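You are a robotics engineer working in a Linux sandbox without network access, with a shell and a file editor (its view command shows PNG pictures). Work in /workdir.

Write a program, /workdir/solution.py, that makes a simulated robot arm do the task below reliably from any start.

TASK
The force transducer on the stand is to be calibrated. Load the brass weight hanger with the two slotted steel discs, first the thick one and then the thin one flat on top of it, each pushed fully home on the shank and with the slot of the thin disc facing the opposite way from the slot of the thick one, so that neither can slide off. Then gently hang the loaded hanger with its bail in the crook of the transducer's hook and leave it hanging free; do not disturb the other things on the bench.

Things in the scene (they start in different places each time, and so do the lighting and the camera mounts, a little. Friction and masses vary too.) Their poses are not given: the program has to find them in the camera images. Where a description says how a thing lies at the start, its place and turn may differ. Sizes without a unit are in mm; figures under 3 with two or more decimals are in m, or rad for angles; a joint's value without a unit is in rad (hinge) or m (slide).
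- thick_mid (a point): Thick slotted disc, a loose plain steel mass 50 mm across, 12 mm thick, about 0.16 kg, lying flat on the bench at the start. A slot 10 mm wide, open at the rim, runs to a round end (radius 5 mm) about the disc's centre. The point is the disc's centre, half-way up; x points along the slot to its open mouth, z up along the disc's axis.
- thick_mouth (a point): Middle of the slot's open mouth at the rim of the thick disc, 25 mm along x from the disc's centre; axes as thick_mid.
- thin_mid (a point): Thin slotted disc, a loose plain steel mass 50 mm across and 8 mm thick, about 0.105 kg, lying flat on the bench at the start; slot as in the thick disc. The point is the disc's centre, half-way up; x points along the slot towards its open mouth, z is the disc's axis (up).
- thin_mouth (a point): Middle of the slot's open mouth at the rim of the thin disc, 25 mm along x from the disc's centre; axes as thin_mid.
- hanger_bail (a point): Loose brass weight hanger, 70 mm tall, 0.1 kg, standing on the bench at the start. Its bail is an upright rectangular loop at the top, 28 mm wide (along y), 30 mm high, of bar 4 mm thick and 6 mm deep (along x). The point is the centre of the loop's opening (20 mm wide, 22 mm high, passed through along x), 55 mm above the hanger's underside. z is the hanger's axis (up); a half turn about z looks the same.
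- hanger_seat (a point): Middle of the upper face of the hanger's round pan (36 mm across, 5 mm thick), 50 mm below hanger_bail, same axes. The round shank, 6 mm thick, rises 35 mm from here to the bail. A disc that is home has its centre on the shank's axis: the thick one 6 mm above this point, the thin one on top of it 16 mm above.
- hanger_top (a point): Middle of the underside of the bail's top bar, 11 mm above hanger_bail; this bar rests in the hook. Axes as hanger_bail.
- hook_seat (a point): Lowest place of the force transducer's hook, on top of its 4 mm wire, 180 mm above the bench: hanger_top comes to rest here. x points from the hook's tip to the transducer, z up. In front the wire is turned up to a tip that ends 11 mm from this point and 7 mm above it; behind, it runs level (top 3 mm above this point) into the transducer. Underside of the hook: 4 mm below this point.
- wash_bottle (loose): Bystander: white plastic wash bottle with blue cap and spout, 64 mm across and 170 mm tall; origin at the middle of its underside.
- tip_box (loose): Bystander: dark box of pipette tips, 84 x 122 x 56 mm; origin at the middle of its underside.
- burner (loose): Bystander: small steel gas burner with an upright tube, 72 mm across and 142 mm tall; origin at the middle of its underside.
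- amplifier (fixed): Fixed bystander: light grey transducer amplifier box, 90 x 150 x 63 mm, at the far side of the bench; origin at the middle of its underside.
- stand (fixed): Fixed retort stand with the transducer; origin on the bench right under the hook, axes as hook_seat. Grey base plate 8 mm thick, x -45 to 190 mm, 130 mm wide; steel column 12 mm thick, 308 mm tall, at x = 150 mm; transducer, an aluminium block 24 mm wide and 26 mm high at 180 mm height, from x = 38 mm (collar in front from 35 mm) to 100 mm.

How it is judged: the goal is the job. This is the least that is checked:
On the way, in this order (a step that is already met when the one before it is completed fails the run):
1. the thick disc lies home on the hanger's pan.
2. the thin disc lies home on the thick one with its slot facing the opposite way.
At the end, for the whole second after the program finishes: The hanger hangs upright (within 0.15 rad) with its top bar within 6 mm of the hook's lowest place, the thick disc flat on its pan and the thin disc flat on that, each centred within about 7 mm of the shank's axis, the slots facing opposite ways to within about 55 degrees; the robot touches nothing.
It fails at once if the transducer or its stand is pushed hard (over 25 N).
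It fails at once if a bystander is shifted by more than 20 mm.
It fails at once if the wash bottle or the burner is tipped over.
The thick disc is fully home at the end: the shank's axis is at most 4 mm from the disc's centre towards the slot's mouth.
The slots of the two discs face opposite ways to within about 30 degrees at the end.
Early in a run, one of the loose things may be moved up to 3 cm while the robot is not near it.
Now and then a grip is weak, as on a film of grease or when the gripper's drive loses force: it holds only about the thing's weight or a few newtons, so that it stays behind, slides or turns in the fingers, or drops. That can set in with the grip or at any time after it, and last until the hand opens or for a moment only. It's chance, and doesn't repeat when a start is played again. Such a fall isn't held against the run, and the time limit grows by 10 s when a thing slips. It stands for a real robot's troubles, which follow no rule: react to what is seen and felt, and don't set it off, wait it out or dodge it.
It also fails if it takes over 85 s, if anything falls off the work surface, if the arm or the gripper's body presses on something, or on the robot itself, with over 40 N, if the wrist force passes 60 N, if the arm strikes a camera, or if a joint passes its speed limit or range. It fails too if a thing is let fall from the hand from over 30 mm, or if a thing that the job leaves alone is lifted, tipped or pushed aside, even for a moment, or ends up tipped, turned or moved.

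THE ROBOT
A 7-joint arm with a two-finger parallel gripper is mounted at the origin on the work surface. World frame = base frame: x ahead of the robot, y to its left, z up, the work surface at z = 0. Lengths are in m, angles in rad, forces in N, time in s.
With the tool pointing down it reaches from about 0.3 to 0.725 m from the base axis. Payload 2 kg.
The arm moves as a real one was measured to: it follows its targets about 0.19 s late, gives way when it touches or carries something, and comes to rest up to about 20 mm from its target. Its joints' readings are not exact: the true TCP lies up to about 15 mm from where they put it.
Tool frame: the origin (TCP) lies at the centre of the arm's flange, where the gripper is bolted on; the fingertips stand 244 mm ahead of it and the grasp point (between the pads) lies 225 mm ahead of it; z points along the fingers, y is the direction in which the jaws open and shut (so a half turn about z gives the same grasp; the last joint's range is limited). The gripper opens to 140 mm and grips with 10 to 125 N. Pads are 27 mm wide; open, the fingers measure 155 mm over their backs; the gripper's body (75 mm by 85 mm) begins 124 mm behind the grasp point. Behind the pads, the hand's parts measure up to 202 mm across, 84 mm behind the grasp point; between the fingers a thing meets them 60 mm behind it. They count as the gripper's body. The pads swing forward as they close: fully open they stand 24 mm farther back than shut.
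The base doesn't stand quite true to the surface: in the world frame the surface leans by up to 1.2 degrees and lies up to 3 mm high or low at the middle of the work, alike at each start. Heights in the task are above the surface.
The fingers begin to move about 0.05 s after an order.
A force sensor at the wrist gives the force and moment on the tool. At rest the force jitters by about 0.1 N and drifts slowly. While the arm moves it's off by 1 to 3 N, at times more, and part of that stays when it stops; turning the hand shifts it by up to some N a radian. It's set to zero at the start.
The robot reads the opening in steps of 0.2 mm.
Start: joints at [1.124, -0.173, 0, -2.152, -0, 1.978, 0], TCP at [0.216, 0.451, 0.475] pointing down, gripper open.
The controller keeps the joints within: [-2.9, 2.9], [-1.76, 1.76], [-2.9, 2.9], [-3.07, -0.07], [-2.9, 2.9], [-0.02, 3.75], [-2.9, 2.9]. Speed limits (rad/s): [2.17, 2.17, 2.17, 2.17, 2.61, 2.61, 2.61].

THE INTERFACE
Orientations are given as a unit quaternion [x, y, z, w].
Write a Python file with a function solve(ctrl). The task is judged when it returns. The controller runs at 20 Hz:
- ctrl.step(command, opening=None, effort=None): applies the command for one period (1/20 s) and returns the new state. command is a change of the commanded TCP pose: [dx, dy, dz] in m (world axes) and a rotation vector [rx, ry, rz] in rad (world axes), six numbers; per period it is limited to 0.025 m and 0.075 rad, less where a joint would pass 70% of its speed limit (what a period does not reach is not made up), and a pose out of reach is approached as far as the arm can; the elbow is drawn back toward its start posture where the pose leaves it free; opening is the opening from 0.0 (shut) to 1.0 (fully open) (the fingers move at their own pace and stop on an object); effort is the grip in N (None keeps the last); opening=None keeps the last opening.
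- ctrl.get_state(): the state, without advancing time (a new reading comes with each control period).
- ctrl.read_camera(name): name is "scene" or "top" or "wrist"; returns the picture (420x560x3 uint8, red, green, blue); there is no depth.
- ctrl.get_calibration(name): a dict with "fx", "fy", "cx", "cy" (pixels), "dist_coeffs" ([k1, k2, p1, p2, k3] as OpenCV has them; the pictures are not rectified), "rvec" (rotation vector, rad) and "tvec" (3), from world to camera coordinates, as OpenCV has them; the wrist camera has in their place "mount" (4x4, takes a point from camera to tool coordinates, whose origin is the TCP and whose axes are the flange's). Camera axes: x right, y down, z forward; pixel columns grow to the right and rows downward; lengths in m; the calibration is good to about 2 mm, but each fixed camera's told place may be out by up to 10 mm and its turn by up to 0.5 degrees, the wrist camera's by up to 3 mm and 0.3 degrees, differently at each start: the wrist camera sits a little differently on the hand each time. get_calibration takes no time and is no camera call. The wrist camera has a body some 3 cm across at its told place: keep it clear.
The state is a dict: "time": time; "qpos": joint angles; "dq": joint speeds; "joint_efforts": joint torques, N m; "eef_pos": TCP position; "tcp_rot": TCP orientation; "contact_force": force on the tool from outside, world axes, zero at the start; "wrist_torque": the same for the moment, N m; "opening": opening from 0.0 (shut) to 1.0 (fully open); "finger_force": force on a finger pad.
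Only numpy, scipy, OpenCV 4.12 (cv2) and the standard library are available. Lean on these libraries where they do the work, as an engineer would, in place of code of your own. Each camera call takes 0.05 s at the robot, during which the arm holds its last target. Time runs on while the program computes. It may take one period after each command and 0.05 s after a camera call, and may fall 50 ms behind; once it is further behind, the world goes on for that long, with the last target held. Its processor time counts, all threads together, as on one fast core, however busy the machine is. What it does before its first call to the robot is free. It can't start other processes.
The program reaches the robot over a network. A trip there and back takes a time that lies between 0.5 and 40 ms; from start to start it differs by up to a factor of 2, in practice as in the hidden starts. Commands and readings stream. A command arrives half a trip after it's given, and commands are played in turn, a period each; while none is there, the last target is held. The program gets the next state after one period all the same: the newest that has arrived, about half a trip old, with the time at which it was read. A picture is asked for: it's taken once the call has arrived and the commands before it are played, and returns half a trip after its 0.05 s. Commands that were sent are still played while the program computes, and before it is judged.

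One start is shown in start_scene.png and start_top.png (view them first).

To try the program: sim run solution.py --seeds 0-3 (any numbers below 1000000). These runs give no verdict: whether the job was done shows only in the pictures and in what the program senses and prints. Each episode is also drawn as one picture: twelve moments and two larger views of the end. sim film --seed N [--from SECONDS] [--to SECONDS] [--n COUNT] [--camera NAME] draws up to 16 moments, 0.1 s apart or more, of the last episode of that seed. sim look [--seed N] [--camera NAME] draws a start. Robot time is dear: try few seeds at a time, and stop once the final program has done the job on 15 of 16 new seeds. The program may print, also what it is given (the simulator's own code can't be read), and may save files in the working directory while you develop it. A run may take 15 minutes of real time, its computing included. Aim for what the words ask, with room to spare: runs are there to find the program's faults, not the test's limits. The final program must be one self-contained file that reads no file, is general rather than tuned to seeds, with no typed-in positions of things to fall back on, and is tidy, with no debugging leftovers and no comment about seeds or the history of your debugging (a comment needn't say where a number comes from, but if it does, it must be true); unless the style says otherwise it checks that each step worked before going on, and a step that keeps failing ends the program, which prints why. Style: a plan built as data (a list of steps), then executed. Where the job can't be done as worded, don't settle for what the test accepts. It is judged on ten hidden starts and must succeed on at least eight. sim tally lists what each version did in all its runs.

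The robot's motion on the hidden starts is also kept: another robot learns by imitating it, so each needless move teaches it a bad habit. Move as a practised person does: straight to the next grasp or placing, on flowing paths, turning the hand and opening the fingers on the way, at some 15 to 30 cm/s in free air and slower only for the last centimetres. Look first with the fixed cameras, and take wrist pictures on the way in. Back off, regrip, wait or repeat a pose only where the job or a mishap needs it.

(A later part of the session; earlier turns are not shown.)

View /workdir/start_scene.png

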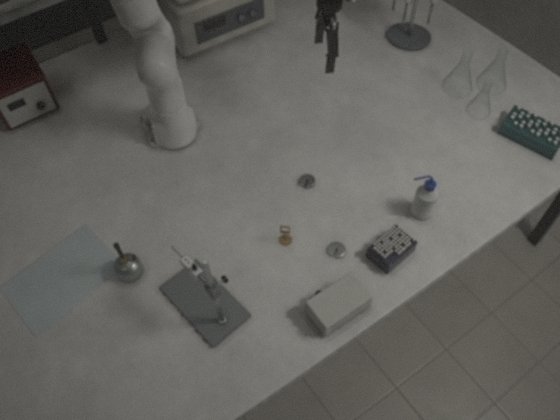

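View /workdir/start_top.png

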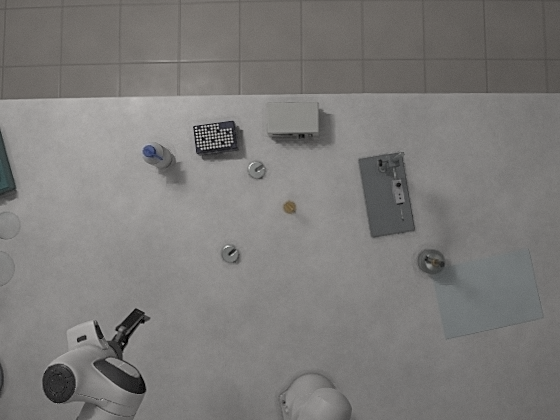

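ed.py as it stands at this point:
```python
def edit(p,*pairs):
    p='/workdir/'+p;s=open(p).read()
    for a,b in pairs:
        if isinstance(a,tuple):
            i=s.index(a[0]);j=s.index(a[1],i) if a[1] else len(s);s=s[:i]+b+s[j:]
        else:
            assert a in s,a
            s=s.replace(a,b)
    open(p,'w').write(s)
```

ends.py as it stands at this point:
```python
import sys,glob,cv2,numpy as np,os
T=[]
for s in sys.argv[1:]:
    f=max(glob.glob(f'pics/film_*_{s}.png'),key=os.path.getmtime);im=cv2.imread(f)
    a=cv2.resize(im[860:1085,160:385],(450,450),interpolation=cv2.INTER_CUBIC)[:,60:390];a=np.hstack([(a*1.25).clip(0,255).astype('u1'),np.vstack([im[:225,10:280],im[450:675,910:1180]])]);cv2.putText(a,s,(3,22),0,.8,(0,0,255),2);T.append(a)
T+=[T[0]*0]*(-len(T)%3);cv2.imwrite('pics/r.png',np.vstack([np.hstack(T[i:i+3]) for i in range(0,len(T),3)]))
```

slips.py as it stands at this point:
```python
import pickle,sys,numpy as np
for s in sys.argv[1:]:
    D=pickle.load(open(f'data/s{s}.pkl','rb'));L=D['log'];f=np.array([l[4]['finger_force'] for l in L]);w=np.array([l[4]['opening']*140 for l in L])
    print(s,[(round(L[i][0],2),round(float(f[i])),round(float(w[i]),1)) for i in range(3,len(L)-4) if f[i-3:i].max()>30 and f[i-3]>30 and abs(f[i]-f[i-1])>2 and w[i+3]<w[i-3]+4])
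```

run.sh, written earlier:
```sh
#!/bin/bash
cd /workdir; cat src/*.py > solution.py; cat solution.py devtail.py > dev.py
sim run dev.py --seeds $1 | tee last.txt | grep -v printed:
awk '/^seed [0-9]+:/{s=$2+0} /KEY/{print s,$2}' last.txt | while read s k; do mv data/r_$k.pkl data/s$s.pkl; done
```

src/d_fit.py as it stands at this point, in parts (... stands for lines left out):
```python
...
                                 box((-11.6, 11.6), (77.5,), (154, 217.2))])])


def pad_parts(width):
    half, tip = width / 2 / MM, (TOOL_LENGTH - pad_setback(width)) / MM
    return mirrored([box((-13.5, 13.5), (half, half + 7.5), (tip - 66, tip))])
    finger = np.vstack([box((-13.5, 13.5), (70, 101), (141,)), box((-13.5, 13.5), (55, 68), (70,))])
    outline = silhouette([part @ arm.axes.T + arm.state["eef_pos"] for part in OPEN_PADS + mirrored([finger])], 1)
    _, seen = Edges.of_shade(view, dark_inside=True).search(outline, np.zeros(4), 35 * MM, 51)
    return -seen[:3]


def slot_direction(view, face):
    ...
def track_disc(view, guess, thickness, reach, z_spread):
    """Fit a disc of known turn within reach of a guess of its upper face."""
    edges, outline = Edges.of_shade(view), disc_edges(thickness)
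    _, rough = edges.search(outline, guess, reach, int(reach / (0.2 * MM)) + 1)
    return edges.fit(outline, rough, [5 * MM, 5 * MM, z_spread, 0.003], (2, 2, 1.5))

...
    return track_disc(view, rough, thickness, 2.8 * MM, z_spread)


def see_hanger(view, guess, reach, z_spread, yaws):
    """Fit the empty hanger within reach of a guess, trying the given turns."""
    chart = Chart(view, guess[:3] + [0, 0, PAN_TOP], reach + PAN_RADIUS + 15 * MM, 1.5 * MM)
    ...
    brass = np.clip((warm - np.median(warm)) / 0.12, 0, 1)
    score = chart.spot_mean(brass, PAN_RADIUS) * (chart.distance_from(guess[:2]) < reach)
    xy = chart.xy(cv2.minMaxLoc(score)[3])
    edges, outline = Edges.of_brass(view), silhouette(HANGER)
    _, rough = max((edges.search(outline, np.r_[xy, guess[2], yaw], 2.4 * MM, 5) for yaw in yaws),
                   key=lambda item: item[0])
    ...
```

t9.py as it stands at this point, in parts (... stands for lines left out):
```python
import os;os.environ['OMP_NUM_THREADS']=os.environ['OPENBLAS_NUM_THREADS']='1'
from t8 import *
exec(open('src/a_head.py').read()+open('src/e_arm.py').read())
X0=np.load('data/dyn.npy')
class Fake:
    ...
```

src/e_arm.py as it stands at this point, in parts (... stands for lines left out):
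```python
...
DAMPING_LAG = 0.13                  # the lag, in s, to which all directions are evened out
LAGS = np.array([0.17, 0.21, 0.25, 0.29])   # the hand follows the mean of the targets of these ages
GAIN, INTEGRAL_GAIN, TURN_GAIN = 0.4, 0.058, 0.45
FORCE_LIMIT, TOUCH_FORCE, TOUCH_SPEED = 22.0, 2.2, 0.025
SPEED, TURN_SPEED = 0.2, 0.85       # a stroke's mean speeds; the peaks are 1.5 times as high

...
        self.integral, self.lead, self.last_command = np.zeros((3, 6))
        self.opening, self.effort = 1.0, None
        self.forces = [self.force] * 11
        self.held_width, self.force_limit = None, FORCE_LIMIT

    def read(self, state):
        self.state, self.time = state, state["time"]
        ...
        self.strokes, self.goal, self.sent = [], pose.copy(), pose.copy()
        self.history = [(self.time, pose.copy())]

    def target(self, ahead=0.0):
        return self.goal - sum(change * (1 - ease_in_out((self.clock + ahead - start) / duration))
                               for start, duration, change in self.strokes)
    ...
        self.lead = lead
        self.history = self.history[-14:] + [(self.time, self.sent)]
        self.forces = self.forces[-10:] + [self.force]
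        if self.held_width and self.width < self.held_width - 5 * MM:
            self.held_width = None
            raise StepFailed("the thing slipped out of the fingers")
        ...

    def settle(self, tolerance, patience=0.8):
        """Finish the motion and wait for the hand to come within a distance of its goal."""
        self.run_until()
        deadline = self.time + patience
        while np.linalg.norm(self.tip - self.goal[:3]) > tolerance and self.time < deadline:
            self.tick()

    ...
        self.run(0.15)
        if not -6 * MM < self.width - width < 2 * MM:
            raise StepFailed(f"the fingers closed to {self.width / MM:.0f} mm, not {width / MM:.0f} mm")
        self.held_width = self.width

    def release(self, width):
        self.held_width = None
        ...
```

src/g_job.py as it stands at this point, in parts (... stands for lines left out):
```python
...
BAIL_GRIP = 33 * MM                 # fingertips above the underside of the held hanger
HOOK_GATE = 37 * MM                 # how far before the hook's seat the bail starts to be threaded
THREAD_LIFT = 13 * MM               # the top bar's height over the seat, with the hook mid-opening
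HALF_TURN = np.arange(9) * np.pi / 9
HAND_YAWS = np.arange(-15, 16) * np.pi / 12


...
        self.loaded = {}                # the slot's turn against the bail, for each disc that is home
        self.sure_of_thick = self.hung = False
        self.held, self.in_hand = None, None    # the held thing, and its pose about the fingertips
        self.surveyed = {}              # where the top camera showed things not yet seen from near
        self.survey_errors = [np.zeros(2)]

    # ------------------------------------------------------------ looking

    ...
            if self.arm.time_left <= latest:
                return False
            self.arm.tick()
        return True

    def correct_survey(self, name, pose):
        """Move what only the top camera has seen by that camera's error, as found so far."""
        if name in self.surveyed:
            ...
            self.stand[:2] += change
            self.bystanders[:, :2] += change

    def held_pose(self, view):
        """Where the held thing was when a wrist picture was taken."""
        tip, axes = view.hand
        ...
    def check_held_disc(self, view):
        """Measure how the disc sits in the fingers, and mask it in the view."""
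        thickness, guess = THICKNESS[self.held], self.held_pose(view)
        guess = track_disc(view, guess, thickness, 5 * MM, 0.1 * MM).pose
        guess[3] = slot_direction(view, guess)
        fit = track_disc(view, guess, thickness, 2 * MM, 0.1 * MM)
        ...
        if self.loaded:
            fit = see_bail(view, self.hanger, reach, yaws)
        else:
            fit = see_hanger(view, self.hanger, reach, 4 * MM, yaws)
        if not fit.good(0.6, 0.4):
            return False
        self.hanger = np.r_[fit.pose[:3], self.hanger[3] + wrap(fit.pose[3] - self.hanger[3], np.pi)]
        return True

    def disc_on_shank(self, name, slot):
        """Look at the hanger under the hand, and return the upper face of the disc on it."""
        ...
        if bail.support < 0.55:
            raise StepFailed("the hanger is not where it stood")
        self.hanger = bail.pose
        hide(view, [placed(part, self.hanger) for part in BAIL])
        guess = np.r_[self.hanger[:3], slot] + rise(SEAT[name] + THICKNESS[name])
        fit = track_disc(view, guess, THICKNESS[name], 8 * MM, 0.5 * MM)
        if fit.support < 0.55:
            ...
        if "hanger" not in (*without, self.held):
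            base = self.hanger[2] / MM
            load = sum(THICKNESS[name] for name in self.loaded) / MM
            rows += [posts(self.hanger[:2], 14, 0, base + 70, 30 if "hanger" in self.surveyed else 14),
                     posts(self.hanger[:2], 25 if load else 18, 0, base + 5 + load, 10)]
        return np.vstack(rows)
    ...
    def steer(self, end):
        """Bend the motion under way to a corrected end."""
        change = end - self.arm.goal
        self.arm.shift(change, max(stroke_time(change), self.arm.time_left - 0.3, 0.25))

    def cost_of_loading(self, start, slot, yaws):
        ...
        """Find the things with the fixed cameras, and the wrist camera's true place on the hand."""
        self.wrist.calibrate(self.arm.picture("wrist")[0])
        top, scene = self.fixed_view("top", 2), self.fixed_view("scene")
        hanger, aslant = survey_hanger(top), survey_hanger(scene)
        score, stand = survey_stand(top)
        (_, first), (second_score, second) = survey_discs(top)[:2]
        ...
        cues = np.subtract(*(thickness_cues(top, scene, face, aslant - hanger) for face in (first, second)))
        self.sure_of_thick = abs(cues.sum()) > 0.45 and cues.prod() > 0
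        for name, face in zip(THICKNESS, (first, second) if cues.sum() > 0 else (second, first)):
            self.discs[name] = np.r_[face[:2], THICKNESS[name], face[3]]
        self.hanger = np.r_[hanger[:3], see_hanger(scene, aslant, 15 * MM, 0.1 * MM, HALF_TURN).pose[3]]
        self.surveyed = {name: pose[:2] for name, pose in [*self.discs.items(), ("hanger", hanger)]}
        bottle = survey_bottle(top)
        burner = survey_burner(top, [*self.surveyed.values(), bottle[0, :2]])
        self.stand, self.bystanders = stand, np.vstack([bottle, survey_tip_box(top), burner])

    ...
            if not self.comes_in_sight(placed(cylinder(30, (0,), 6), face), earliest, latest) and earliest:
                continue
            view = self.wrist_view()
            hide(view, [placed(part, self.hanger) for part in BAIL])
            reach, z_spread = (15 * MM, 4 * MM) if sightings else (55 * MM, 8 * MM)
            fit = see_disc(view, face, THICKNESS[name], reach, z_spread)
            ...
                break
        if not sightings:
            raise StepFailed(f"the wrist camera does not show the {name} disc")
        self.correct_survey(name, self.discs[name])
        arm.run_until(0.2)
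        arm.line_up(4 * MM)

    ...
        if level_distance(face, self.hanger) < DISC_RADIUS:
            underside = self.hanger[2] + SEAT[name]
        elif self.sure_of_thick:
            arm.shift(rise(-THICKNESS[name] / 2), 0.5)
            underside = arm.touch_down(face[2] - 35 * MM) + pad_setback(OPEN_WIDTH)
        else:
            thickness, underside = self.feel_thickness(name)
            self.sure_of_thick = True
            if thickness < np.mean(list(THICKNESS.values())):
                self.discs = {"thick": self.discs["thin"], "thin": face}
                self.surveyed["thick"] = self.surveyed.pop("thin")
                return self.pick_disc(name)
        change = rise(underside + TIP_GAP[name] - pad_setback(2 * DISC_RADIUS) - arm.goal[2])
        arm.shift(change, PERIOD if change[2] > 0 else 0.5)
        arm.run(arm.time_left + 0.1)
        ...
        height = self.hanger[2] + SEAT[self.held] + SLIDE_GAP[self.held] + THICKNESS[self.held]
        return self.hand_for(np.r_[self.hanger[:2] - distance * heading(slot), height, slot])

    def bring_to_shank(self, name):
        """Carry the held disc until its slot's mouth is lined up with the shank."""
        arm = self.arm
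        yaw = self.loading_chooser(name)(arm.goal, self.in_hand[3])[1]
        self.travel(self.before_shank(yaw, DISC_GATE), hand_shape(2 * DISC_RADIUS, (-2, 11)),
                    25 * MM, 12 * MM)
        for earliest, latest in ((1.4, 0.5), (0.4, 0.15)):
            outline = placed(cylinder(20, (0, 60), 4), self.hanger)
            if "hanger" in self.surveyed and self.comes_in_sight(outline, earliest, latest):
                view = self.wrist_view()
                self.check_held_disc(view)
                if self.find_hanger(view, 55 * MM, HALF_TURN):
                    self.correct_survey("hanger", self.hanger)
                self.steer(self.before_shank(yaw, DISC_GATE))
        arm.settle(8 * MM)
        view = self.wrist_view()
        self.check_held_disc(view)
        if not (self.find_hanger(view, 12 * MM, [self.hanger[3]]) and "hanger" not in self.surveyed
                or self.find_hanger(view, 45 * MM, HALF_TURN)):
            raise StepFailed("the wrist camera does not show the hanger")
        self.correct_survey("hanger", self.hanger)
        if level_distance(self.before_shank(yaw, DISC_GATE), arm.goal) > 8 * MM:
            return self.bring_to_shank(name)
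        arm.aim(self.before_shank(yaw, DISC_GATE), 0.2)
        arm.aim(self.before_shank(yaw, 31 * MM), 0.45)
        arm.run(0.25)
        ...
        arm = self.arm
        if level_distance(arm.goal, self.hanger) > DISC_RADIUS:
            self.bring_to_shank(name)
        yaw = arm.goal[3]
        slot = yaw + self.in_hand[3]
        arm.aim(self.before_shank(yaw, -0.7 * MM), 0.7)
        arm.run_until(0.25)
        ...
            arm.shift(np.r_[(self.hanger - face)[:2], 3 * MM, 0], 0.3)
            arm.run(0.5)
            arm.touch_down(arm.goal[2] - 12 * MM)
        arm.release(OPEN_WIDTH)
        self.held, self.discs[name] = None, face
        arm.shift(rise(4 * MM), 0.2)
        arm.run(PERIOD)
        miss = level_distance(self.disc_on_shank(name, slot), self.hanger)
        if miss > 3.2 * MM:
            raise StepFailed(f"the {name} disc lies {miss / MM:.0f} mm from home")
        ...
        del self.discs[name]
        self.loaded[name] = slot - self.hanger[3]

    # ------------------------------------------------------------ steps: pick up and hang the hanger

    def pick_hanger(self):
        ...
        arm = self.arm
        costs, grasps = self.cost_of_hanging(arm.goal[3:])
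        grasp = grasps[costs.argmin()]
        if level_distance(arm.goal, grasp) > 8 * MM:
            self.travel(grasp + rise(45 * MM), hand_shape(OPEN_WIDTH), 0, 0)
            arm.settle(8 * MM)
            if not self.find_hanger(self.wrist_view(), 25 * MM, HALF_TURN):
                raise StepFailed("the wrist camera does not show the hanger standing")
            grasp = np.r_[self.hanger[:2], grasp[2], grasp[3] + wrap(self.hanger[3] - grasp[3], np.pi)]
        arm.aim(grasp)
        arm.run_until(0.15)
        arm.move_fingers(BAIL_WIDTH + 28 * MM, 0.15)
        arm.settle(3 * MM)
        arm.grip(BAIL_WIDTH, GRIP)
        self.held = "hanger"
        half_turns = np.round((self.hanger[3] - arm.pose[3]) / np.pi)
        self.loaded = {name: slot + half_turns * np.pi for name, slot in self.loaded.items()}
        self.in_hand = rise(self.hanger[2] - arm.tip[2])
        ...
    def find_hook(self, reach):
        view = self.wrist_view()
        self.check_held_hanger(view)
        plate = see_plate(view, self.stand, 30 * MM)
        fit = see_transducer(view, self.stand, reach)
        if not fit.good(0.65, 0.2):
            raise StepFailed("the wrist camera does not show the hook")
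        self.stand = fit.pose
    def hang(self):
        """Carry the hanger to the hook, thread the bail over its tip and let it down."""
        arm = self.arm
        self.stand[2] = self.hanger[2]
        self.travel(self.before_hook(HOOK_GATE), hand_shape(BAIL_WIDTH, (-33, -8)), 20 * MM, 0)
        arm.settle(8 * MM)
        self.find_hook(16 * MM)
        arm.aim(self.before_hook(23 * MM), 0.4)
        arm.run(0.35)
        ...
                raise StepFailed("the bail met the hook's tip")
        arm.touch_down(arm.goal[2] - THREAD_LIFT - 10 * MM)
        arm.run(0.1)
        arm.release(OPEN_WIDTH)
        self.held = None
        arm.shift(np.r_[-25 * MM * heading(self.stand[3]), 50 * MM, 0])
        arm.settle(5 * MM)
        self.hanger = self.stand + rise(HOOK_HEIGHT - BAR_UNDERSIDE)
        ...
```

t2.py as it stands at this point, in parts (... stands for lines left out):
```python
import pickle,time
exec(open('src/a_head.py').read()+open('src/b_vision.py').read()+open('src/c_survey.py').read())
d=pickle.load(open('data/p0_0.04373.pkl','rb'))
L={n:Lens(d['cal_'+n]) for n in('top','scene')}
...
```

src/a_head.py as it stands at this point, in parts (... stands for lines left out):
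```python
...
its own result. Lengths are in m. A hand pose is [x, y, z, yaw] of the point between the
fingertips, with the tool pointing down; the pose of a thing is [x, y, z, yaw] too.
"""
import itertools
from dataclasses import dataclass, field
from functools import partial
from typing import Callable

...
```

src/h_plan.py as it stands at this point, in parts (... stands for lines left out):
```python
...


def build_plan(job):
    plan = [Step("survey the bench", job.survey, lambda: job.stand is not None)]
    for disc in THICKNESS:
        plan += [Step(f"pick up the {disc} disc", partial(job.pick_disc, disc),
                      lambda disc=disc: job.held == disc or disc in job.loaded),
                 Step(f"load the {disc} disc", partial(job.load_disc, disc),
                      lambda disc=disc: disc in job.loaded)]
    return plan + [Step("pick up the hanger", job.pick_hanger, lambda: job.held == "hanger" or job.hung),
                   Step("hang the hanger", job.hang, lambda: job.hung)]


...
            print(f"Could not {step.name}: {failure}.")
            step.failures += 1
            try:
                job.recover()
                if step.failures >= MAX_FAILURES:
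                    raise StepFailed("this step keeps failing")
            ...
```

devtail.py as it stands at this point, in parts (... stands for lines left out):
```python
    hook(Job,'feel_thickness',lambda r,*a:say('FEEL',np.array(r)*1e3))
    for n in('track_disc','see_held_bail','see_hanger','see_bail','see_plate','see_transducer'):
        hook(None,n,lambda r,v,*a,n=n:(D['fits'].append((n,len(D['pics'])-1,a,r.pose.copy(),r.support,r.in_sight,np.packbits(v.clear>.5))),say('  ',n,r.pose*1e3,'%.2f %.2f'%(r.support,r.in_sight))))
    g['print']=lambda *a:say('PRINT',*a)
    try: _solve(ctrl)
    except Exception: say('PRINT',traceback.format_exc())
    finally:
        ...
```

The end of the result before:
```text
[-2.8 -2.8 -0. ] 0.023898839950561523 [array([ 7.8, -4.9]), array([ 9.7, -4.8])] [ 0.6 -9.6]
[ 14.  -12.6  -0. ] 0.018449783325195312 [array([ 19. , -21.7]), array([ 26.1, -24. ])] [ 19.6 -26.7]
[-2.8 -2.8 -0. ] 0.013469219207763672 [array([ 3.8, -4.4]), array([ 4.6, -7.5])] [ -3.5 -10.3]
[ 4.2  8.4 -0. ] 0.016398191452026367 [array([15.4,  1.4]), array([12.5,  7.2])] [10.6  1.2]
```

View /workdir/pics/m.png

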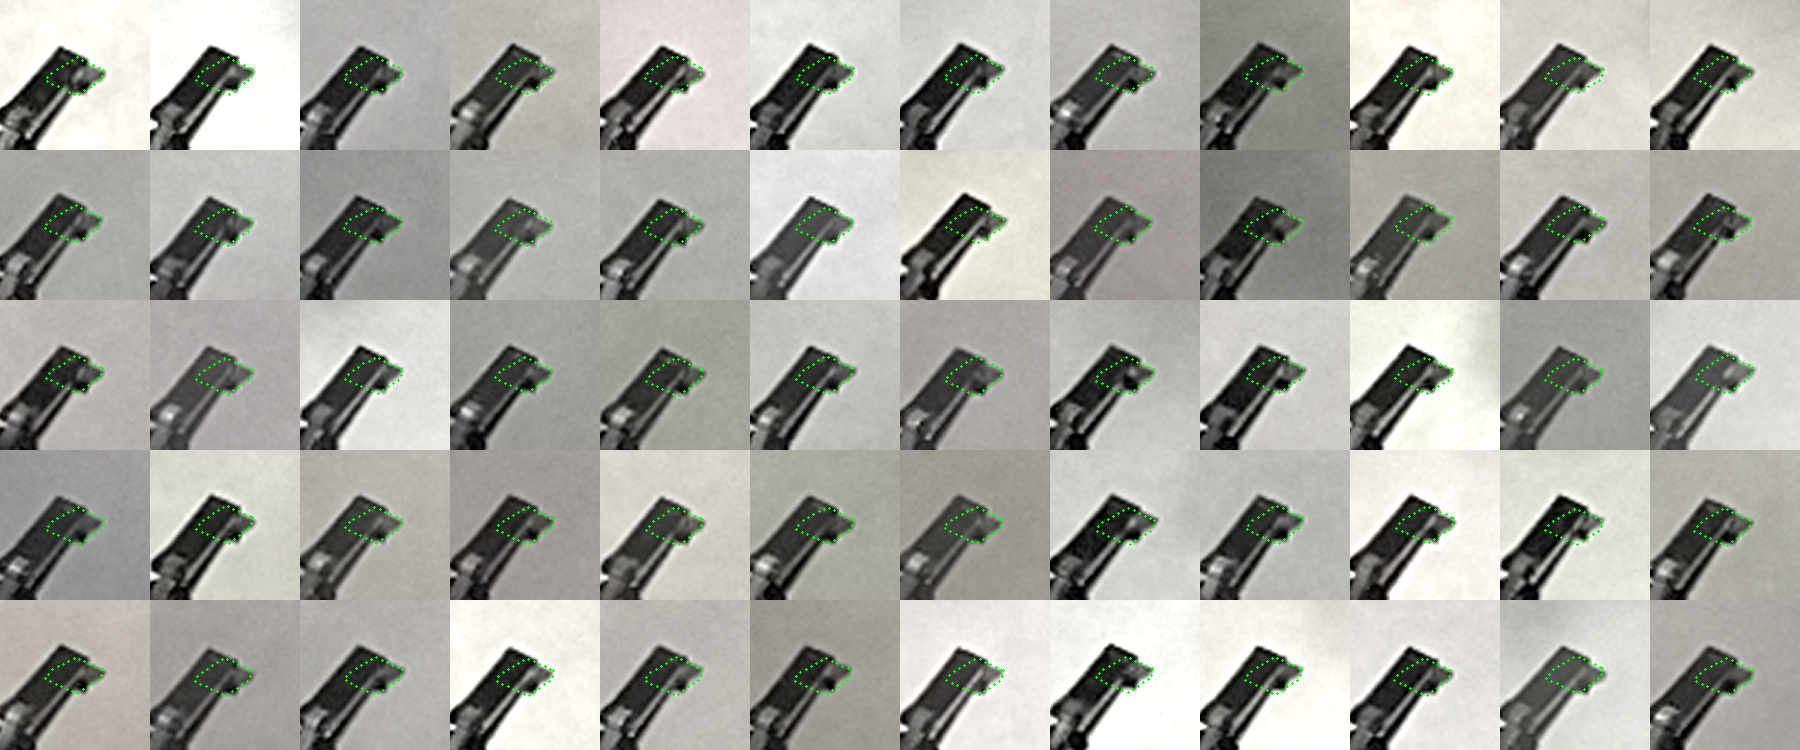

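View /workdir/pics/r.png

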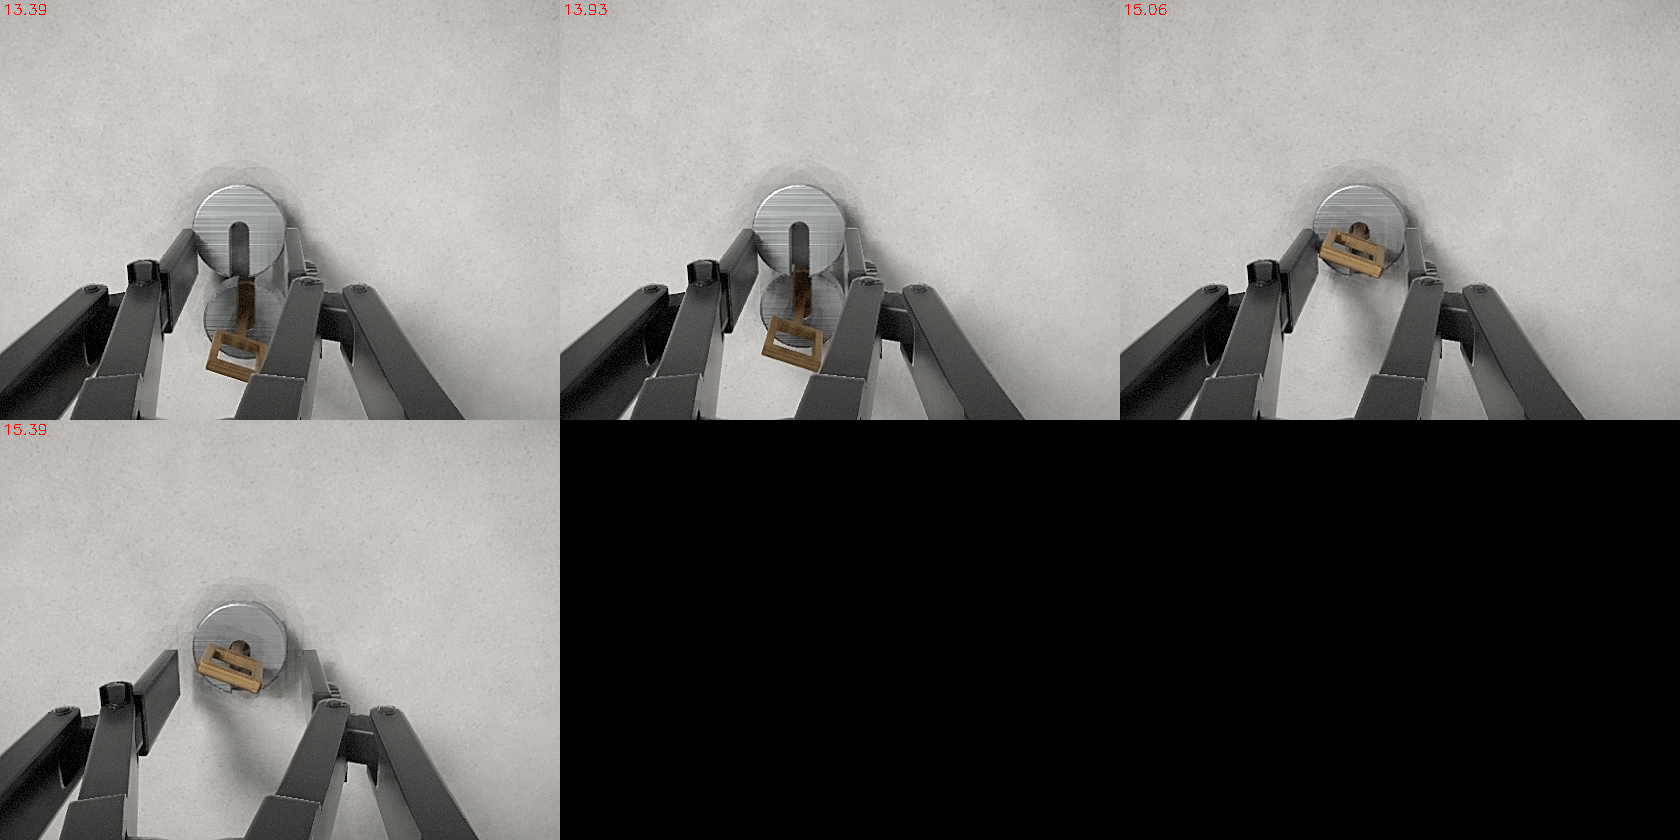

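```bash
cd /workdir; cat > e1.py <<'E'
from ed import edit
edit('src/d_fit.py',
 ("    return -seen[:3]\n","    return FINGER_BIAS - seen[:3] * view.centre[2] / (view.centre[2] - 0.7 * arm.tip[2])\n"),
 ("def pad_parts","FINGER_BIAS = np.array([7, -5, 0]) * MM     # what remains over the bench after aligning on the finger\n\n\ndef pad_parts"),
 ("int(reach / (0.2 * MM)) + 1","int(reach / (0.25 * MM)) + 1"))
edit('src/e_arm.py',
 ("22.0, 2.2, 0.025","22.0, 2.0, 0.022\nWEAK_GRIP = 12.0                    # a finger force below this does not hold a thing safely"),
 (("        if self.held_width and self.width","    @property\n    def due"),'''        self.weak_for = self.weak_for + PERIOD if self.state["finger_force"] < WEAK_GRIP else 0
        if self.held_width and self.width < self.held_width - 5 * MM:
            self.held_width = None
            raise StepFailed("the thing slipped out of the fingers")
        if self.held_width and self.carrying and self.weak_for > 0.22:
            raise StepFailed("the grip has gone weak")
        if np.linalg.norm(self.forces[-2:], axis=1).min() > FORCE_LIMIT and command[:3] @ self.force < 0:
            self.halt(self.pose + np.r_[3 * MM * self.force / np.linalg.norm(self.force), 0])
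            raise StepFailed("the hand ran into something")

'''),
 ("        self.held_width, self.force_limit = None, FORCE_LIMIT\n","        self.held_width = None          # the opening at which a thing was gripped\n        self.carrying = False           # whether a weak grip is a reason to stop and grip anew\n        self.weak_for = 0.0\n"),
 ("    def target(",'''    def brake(self):
        """End the motion under way smoothly."""
        run_out = 2.5 * (self.target(PERIOD) - self.target())
        self.strokes, self.goal, self.carrying = [], self.sent.copy(), False
        self.shift(run_out, 0.2)

    def target('''),
 ("        self.held_width = self.width\n","        self.held_width, self.carrying = self.width, True\n"),
 ("        self.run_until()\n        deadline = self.time + patience\n","        self.run_until()\n        deadline = self.time + patience\n"))
edit('src/g_job.py',
 ("        self.surveyed = {}              # where the top camera showed things not yet seen from near\n        self.survey_errors = [np.zeros(2)]\n",
  "        self.hanger_seen = False        # whether the wrist camera has shown where it stands\n        self.bench = None               # the bench's height, once it has been touched\n        self.top_error = np.zeros(3)\n"),
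 (("    def correct_survey","    def held_pose"),""),
 ("guess = track_disc(view, guess, thickness, 5 * MM, 0.1 * MM).pose","guess = track_disc(view, guess, thickness, 13 * MM, 0.1 * MM).pose"),
 ("see_hanger(view, self.hanger, reach, 4 * MM, yaws)","see_hanger(view, self.hanger, reach, 5 * MM if self.bench is None else 0.2 * MM, yaws)"),
 ("        return True\n\n    def disc_on_shank","        self.hanger_seen = True\n        return True\n\n    def disc_on_shank"),
 ('''posts(self.hanger[:2], 14, 0, base + 70, 30 if "hanger" in self.surveyed else 14)''',"posts(self.hanger[:2], 14, 0, base + 70, 14 if self.hanger_seen else 22)"),
 ("max(stroke_time(change), self.arm.time_left - 0.3, 0.25)","max(stroke_time(change), min(self.arm.time_left - 0.3, 0.5), 0.25)"),
 ("        hanger, aslant =","        self.top_error = camera_error(top, self.arm)\n        top.centre += self.top_error\n        hanger, aslant ="),
 ("np.r_[face[:2], THICKNESS[name], face[3]]","np.r_[face[:2], BENCH_GUESS + THICKNESS[name], face[3]]"),
 ("        self.hanger = np.r_[hanger[:3], see_hanger(scene, aslant, 15 * MM, 0.1 * MM, HALF_TURN).pose[3]]","        bail_yaw = see_hanger(scene, aslant, 15 * MM, 0.1 * MM, HALF_TURN).pose[3]\n        self.hanger = np.r_[hanger[:2], BENCH_GUESS, bail_yaw]"),
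 ("HALF_TURN = ","BENCH_GUESS = 5 * MM                # the bench is taken to lie high until it has been touched\nHALF_TURN = "),
 (("        self.surveyed = {name","        bottle ="),""),
 ("[*self.surveyed.values(), bottle[0, :2]]","[thing[:2] for thing in (first, second, hanger, bottle[0])]"),
 ("            hide(view, [placed(part, self.hanger) for part in BAIL])\n            reach,","            if not self.hanger_seen and self.wrist.shows(placed(HANGER_BOUNDS, self.hanger), arm):\n                self.find_hanger(view, 50 * MM, HALF_TURN)\n            hide(view, [placed(part, self.hanger) for part in BAIL])\n            reach,"),
 ("HAND_YAWS = ","HANGER_BOUNDS = cylinder(20, (0, 60), 4)\nHAND_YAWS = "),
 ("        self.correct_survey(name, self.discs[name])\n",""),
 ('                self.surveyed["thick"] = self.surveyed.pop("thin")\n',""),
 ("            arm.shift(rise(-THICKNESS[name] / 2), 0.5)\n","            arm.shift(rise(5 * MM - THICKNESS[name]), 0.35)\n"),
 ("        change = rise(underside +","        if self.bench is None:\n            self.bench = self.hanger[2] = underside\n        change = rise(underside +"),
 (("    def bring_to_shank","        arm.aim(self.before_shank(yaw, DISC_GATE), 0.2)"),'''    def bring_to_shank(self, name):
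        """Carry the held disc until its slot's mouth is lined up with the shank."""
        arm, shape = self.arm, hand_shape(2 * DISC_RADIUS, (-2, 11))
        yaw = self.loading_chooser(name)(arm.goal, self.in_hand[3])[1]
        self.travel(self.before_shank(yaw, DISC_GATE), shape, 25 * MM, 12 * MM)
        for earliest, latest in ((1.6, 0.5), (0.4, 0.15)):
            if not self.hanger_seen and self.comes_in_sight(placed(HANGER_BOUNDS, self.hanger), earliest, latest):
                view = self.wrist_view()
                self.check_held_disc(view)
                self.find_hanger(view, 50 * MM, HALF_TURN)
                self.steer(self.before_shank(yaw, DISC_GATE))
        for _ in range(3):
            arm.settle(8 * MM)
            view = self.wrist_view()
            self.check_held_disc(view)
            if not (self.hanger_seen and self.find_hanger(view, 12 * MM, [self.hanger[3]])
                    or self.find_hanger(view, 45 * MM, HALF_TURN)):
                raise StepFailed("the wrist camera does not show the hanger")
            if level_distance(self.before_shank(yaw, DISC_GATE), arm.goal) < 14 * MM:
                break
            self.travel(self.before_shank(yaw, DISC_GATE), shape, 0, 0)
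        arm.carrying = False
'''),
 (("        yaw = arm.goal[3]\n        slot","        arm.release(OPEN_WIDTH)\n        self.held, self.discs"),'''        arm.carrying, yaw = False, arm.goal[3]
        slot = yaw + self.in_hand[3]
        arm.aim(self.before_shank(yaw, -0.8 * MM), 0.7)
        arm.run_until(0.3)
        tips = arm.touch_down(arm.goal[2] - SLIDE_GAP[name] - 10 * MM)
        felt = tips + self.in_hand[2] - THICKNESS[name] - SEAT[name] - self.hanger[2]
        self.hanger[2] += np.clip(felt, -3 * MM, 2 * MM) / 2    # the disc may have slid down a little
        face = self.disc_on_shank(name, slot)
        short = (self.hanger - face)[:2] @ heading(slot)
        if short > 2 * MM:
            arm.aim(np.r_[arm.tip[:2] + short * heading(slot), tips + 3 * MM, yaw], 0.3)
            arm.run(0.45)
            arm.touch_down(tips - 10 * MM)
'''),
 (("        miss = level_distance(self.disc_on_shank","    # ------------------------------------------------------------ steps: pick up and hang"),'''        self.confirm_home(name, slot)

    def confirm_home(self, name, slot):
        """Check that the disc under the open hand is home, and note that it is."""
        self.discs[name] = face = self.disc_on_shank(name, slot)
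        short = (self.hanger - face)[:2] @ heading(slot)
        if short > 2.8 * MM or level_distance(face, self.hanger) > 5 * MM:
            raise StepFailed(f"the {name} disc is not home")
        if name == "thin" and abs(wrap(slot - self.hanger[3] - self.loaded["thick"] - np.pi)) > 0.35:
            raise StepFailed("the slots do not face opposite ways")
        del self.discs[name]
        self.loaded[name] = slot - self.hanger[3]

'''),
 ("if level_distance(arm.goal, grasp) > 8 * MM:","if abs((grasp - arm.goal)[:2] @ heading(arm.goal[3] + np.pi / 2)) > 6 * MM or level_distance(arm.goal, grasp) > 20 * MM:"),
 ("        arm.aim(grasp)\n","        arm.shift((grasp - arm.goal) * [1, 1, 0, 0])\n        arm.aim(grasp)\n"),
 ('        self.held = "hanger"\n','        self.held, self.bench = "hanger", self.hanger[2]\n'),
 ('''        plate = see_plate(view, self.stand, 30 * MM)
        fit = see_transducer(view, self.stand, reach)
''','''        if reach > 10 * MM:
            plate = see_plate(view, self.stand, reach)
            if plate.good(0.5, 0.3):
                self.stand[:2], reach = view.at_height(plate.pose[:3], self.stand[2])[:2], 10 * MM
        fit = see_transducer(view, self.stand, min(reach, 16 * MM))
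'''),
 ("self.find_hook(16 * MM)","self.find_hook(30 * MM)"),
 ("        self.stand[2] = self.hanger[2]\n","        self.stand[2] = self.bench\n"),
 ("        arm.settle(8 * MM)\n        self.find_hook","        arm.run_until(0.3)\n        arm.carrying = False\n        arm.settle(8 * MM)\n        self.find_hook"),
 (("        self.held = None\n        arm.shift(np.r_[-25",None),'''        self.leave_hook()
        if not self.hung:
            raise StepFailed("the hanger does not hang in the hook")

    def leave_hook(self):
        """Draw the open hand off the hook, and look whether the hanger hangs in it."""
        self.arm.shift(np.r_[-25 * MM * heading(self.stand[3]), 50 * MM, 0])
        self.arm.settle(5 * MM)
        hanging = self.stand + rise(HOOK_HEIGHT - BAR_UNDERSIDE)
        fit = see_bail(self.wrist_view(), hanging, 12 * MM, hanging[3] + np.array([-0.3, 0, 0.3]))
        self.hung = fit.good(0.65, 0.4) and level_distance(fit.pose, hanging) < 7 * MM

    # ------------------------------------------------------------ after a mishap

    def from_hook(self, poses):
        """Places in the stand's own axes."""
        return (poses[..., :2] - self.stand[:2]) @ yaw_matrix(self.stand[3])[:2, :2]

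    def off_plate(self, poses):
        """How far places are outside the stand's base plate."""
        return (abs(self.from_hook(poses) - PLATE.mean(0)) - np.ptp(PLATE, axis=0) / 2).max(-1)

    def put_down(self):
        """Lay the held thing on the nearest free place, or on the hanger if it is all but home."""
        arm, name = self.arm, self.held
        if name == "hanger":
            below, shape = -self.in_hand[2], hand_shape(BAIL_WIDTH, (-33, -8))
            target, forward, gate = self.stand, heading(self.stand[3]), HOOK_GATE
        else:
            below, shape = THICKNESS[name] - self.in_hand[2], hand_shape(2 * DISC_RADIUS, (-2, 11))
            target, forward, gate = self.hanger, heading(arm.goal[3] + self.in_hand[3]), DISC_GATE
        distance = level_distance(arm.goal, target)
        if name == "hanger" or distance > 14 * MM:
            if distance < gate - 3 * MM:
                arm.shift(np.r_[(distance - gate) * forward, 0, 0])
                arm.run_until()
            places = np.insert(grid(arm.goal[:2], 0.1, 17), [2, 2], [self.bench + below, arm.goal[3]], axis=1)
            obstacles = self.obstacles()
            crowded = (clearances(places, shape, obstacles).min(1) < 10 * MM) | (self.off_plate(places) < 35 * MM)
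            costs = (np.linalg.norm((places - arm.goal)[:, :2], axis=1) / SPEED
                     + pose_penalty(places, obstacles) + 100 * crowded)
            end = places[costs.argmin()]
            end[2] = min(end[2] + 12 * MM, arm.goal[2])
            self.travel(end, shape, 0, 0)
            arm.run_until()
        with suppress(StepFailed):      # a weak grip lets the thing slide instead of pushing back
            arm.touch_down(self.bench + below - 6 * MM)
        arm.run(0.1)

    def find_lost(self, name, place, view, reach):
        """Look for a thing near a place in a wrist view, and tell whether it is there."""
        if name == "hanger":
            height = self.bench + PLATE_TOP * (self.off_plate(place) < 0)
            self.hanger = np.r_[brass_place(view, np.r_[place[:2], height + 55 * MM], reach), height, place[3]]
            return self.find_hanger(view, 20 * MM, HALF_TURN)
        load = sum(THICKNESS[other] for other in self.loaded) / MM
        hide(view, [placed(cylinder(24, (0,)), face) for other, face in self.discs.items() if other != name]
             + [placed(part, self.hanger) for part in BAIL + [cylinder(24 if load else 17, (5 + load,))]])
        fit = see_disc(view, np.r_[place[:2], self.bench + THICKNESS[name], 0], THICKNESS[name], reach, 4 * MM)
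        if fit.good(0.7, 0.55):
            self.discs[name] = fit.pose
        return fit.good(0.7, 0.55)

    def search(self, name, place):
        """Find a thing again: from where the hand is, from higher up, and then by the top camera."""
        arm, shape = self.arm, hand_shape(OPEN_WIDTH)
        if self.find_lost(name, place, self.wrist_view(), 70 * MM):
            return
        lookouts = np.array([[*place[:2] + 20 * MM * heading(arm.goal[3]), z, arm.goal[3]] for z in (0.11, 0.24)])
        self.travel(lookouts[pose_penalty(lookouts, self.obstacles()).argmin()], shape, 0, 0)
        arm.settle(5 * MM)
        if self.find_lost(name, place, self.wrist_view(), 140 * MM):
            return
        self.travel(self.start, shape, 0, 0)
        arm.settle(20 * MM)
        top = self.fixed_view("top", 2)
        top.centre += self.top_error
        if name == "hanger":
            self.hanger = np.r_[survey_hanger(top)[:2], self.bench, place[3]]
            return
        others = [self.hanger] + [face for other, face in self.discs.items() if other != name]
        for score, face in survey_discs(top):
            if score > 0.15 and min(level_distance(face, other) for other in others) > 30 * MM:
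                self.discs[name] = np.r_[face[:2], self.bench + THICKNESS[name], face[3]]
                return
        raise StepFailed(f"no camera shows the {name} disc lying within reach")

    def recover(self, name):
        """Empty the hand and find the thing that a failed step was about."""
        arm = self.arm
        if self.stand is None:
            return
        if self.bench is None:
            self.bench = BENCH_GUESS
        arm.brake()
        if arm.held_width:
            with suppress(StepFailed):
                self.put_down()
        if self.held:
            place = np.r_[placed(self.in_hand[:3], arm.pose), arm.pose[3] + self.in_hand[3]]
        else:
            place = self.discs.get(name, self.hanger)
        self.held = None
        self.discs.pop(name, None)
        arm.brake()
        arm.release(OPEN_WIDTH)
        arm.shift(rise(5 * MM))
        arm.settle(4 * MM)
        if name == "hanger":
            if level_distance(place, self.stand) < HOOK_GATE:
                self.leave_hook()
            if not self.hung:
                self.search(name, place)
        elif level_distance(place, self.hanger) < 20 * MM:
            self.discs[name] = np.r_[place[:2], self.hanger[2] + SEAT[name] + THICKNESS[name], place[3]]
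            with suppress(StepFailed):
                self.confirm_home(name, place[3])
        else:
            self.hanger_seen = False
            self.search(name, place)


'''))
edit('src/d_fit.py',
 (("def see_hanger","    edges, outline = Edges.of_brass(view), silhouette(HANGER)"),'''def brass_place(view, guess, reach):
    """The middle of the most brass within reach of a point, at that point's height."""
    chart = Chart(view, guess, reach + PAN_RADIUS + 15 * MM, 1.5 * MM)
    warm = warmth(chart.rgb)
    brass = np.clip((warm - np.median(warm)) / 0.12, 0, 1)
    score = chart.spot_mean(brass, PAN_RADIUS) * (chart.distance_from(guess[:2]) < reach)
    return chart.xy(cv2.minMaxLoc(score)[3])


def see_hanger(view, guess, reach, z_spread, yaws):
    """Fit the empty hanger within reach of a guess, trying the given turns."""
    xy = brass_place(view, guess[:3] + [0, 0, PAN_TOP], reach)
'''))
edit('src/a_head.py',("import itertools\n","import itertools\nfrom contextlib import suppress\n"))
edit('src/h_plan.py',
 ("    name: str\n","    name: str\n    thing: str              # what has to be found again if the step fails\n"),
 ('bench", job','bench", "bench", job'),('disc", partial','disc", disc, partial'),('hanger", job.pick','hanger", "hanger", job.pick'),('hanger", job.hang','hanger", "hanger", job.hang'),
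 ("job.recover()","job.recover(step.thing)"))
edit('devtail.py',("    g['print']=",'''    import json,os
    inj=json.load(open('inject.json')) if os.path.exists('inject.json') else [];J=[];hook(Job,'__init__',lambda r,s,c:J.append(s));hook(Job,'recover',None,lambda s,*a:say('== recover',*a))
    class C:
        n=0
        def __getattr__(s,k): return getattr(ctrl,k)
        def step(s,c,o=None,e=None):
            j=J[0]
            if inj and j.held==inj[0][0] and j.arm.held_width and level_distance(j.arm.pose,j.stand if j.held=='hanger' else j.hanger)<inj[0][1]*MM and (j.held=='hanger' or inj[0][1]>60 or j.arm.tip[2]<.04): s.n=3;say('PRINT INJECT',inj.pop(0),j.arm.pose*1e3)
            if s.n: s.n-=1;o=(.034 if j.held=='hanger' else .055)/STROKE
            return ctrl.step(c,o,e)
    g['print']='''),("try: _solve(ctrl)","try: _solve(C())"))
E
python3 e1.py; echo '[["thick",500],["thick",70],["thin",120],["thin",12],["hanger",170],["hanger",34]]' > inject.json; ./run.sh 4-5; python3 ends.py 4 5; python3 slips.py 4 5
```

View /workdir/pics/r.png

```text
seed 4: ran (53.4 s, 0.72 s of it while the program computed)
  peaks (forces smoothed over 0.04 s; joint_speed as a share of its limit): {'wrist_N': 15.39, 'joint_speed': 0.59}
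    KEY 0.05429
     4.16 PRINT INJECT ['thick', 500] [533.  219.7   8.8 279.3]
     4.91 PRINT INJECT ['thick', 70] [549.3 197.8  91.5  83. ]
     5.19 PRINT Could not load the thick disc: the disc has turned in the fingers.
    16.34 PRINT INJECT ['thin', 120] [  531.1   240.2    43.5 -1116.1]
    16.64 PRINT Could not load the thin disc: the thing slipped out of the fingers.
    21.77 PRINT INJECT ['thin', 12] [ 557.2  132.8   29.3 -563.7]
    25.36 PRINT INJECT ['hanger', 170] [ 553.3   -8.   167.6 -228.3]
    25.66 PRINT Could not hang the hanger: the thing slipped out of the fingers.
    35.12 PRINT Could not pick up the hanger: the wrist camera does not show the hanger standing.
    41.56 PRINT INJECT ['hanger', 34] [ 539.3 -184.7  157.5  128.2]
    41.86 PRINT Could not hang the hanger: the thing slipped out of the fingers.
    46.63 PRINT Could not pick up the hanger: the bail is not between the pads.
    50.65 PRINT Could not pick up the hanger: the fingers closed to 14 mm, not 28 mm.
    52.01 PRINT Giving up: this step keeps failing.
seed 5: ran (48.38 s, 0.72 s of it while the program computed)
  peaks (forces smoothed over 0.04 s; joint_speed as a share of its limit): {'wrist_N': 12.42, 'joint_speed': 0.56}
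    KEY 0.05032
     5.45 PRINT INJECT ['thick', 500] [  665.3   166.9     7.4 -1681.2]
     7.30 PRINT INJECT ['thick', 70] [ 519.    54.    98.8 -423.5]
     7.65 PRINT Could not load the thick disc: the thing slipped out of the fingers.
    13.27 PRINT Could not load the thick disc: the wrist camera does not show the hanger.
    24.62 PRINT INJECT ['thin', 120] [551.4  99.9 140.5  45.3]
    24.98 PRINT Could not load the thin disc: the thing slipped out of the fingers.
    30.05 PRINT INJECT ['thin', 12] [ 527.7  -14.9   29.3 -265.2]
    31.19 PRINT Could not load the thin disc: the thing slipped out of the fingers.
    33.44 PRINT INJECT ['hanger', 170] [ 534.6  -28.8  112.7 -257. ]
    33.79 PRINT Could not hang the hanger: the thing slipped out of the fingers.
    37.48 PRINT Could not pick up the hanger: the fingers closed to 31 mm, not 28 mm.
    40.48 PRINT Could not pick up the hanger: the wrist camera does not show the hanger standing.
    44.21 PRINT Could not pick up the hanger: the bail is not between the pads.
    46.97 PRINT Giving up: this step keeps failing.
seed 4 drawn, picture: /workdir/pics/film_14_4.png
seed 5 drawn, picture: /workdir/pics/film_14_5.png
2 run
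4 [(4.26, 0, 51.8), (5.01, 0, 51.5), (16.44, 0, 51.5), (21.88, 0, 51.5), (25.46, 0, 30.6), (41.66, 0, 31.0), (47.28, 30, 25.5)]
5 [(5.6, 0, 54.7), (7.45, 0, 54.7), (14.57, 38, 48.3), (23.88, 31, 47.7), (23.93, 29, 47.9), (30.2, 0, 54.7), (30.74, 15, 48.8), (30.79, 9, 49.2), (33.59, 0, 33.7)]
```

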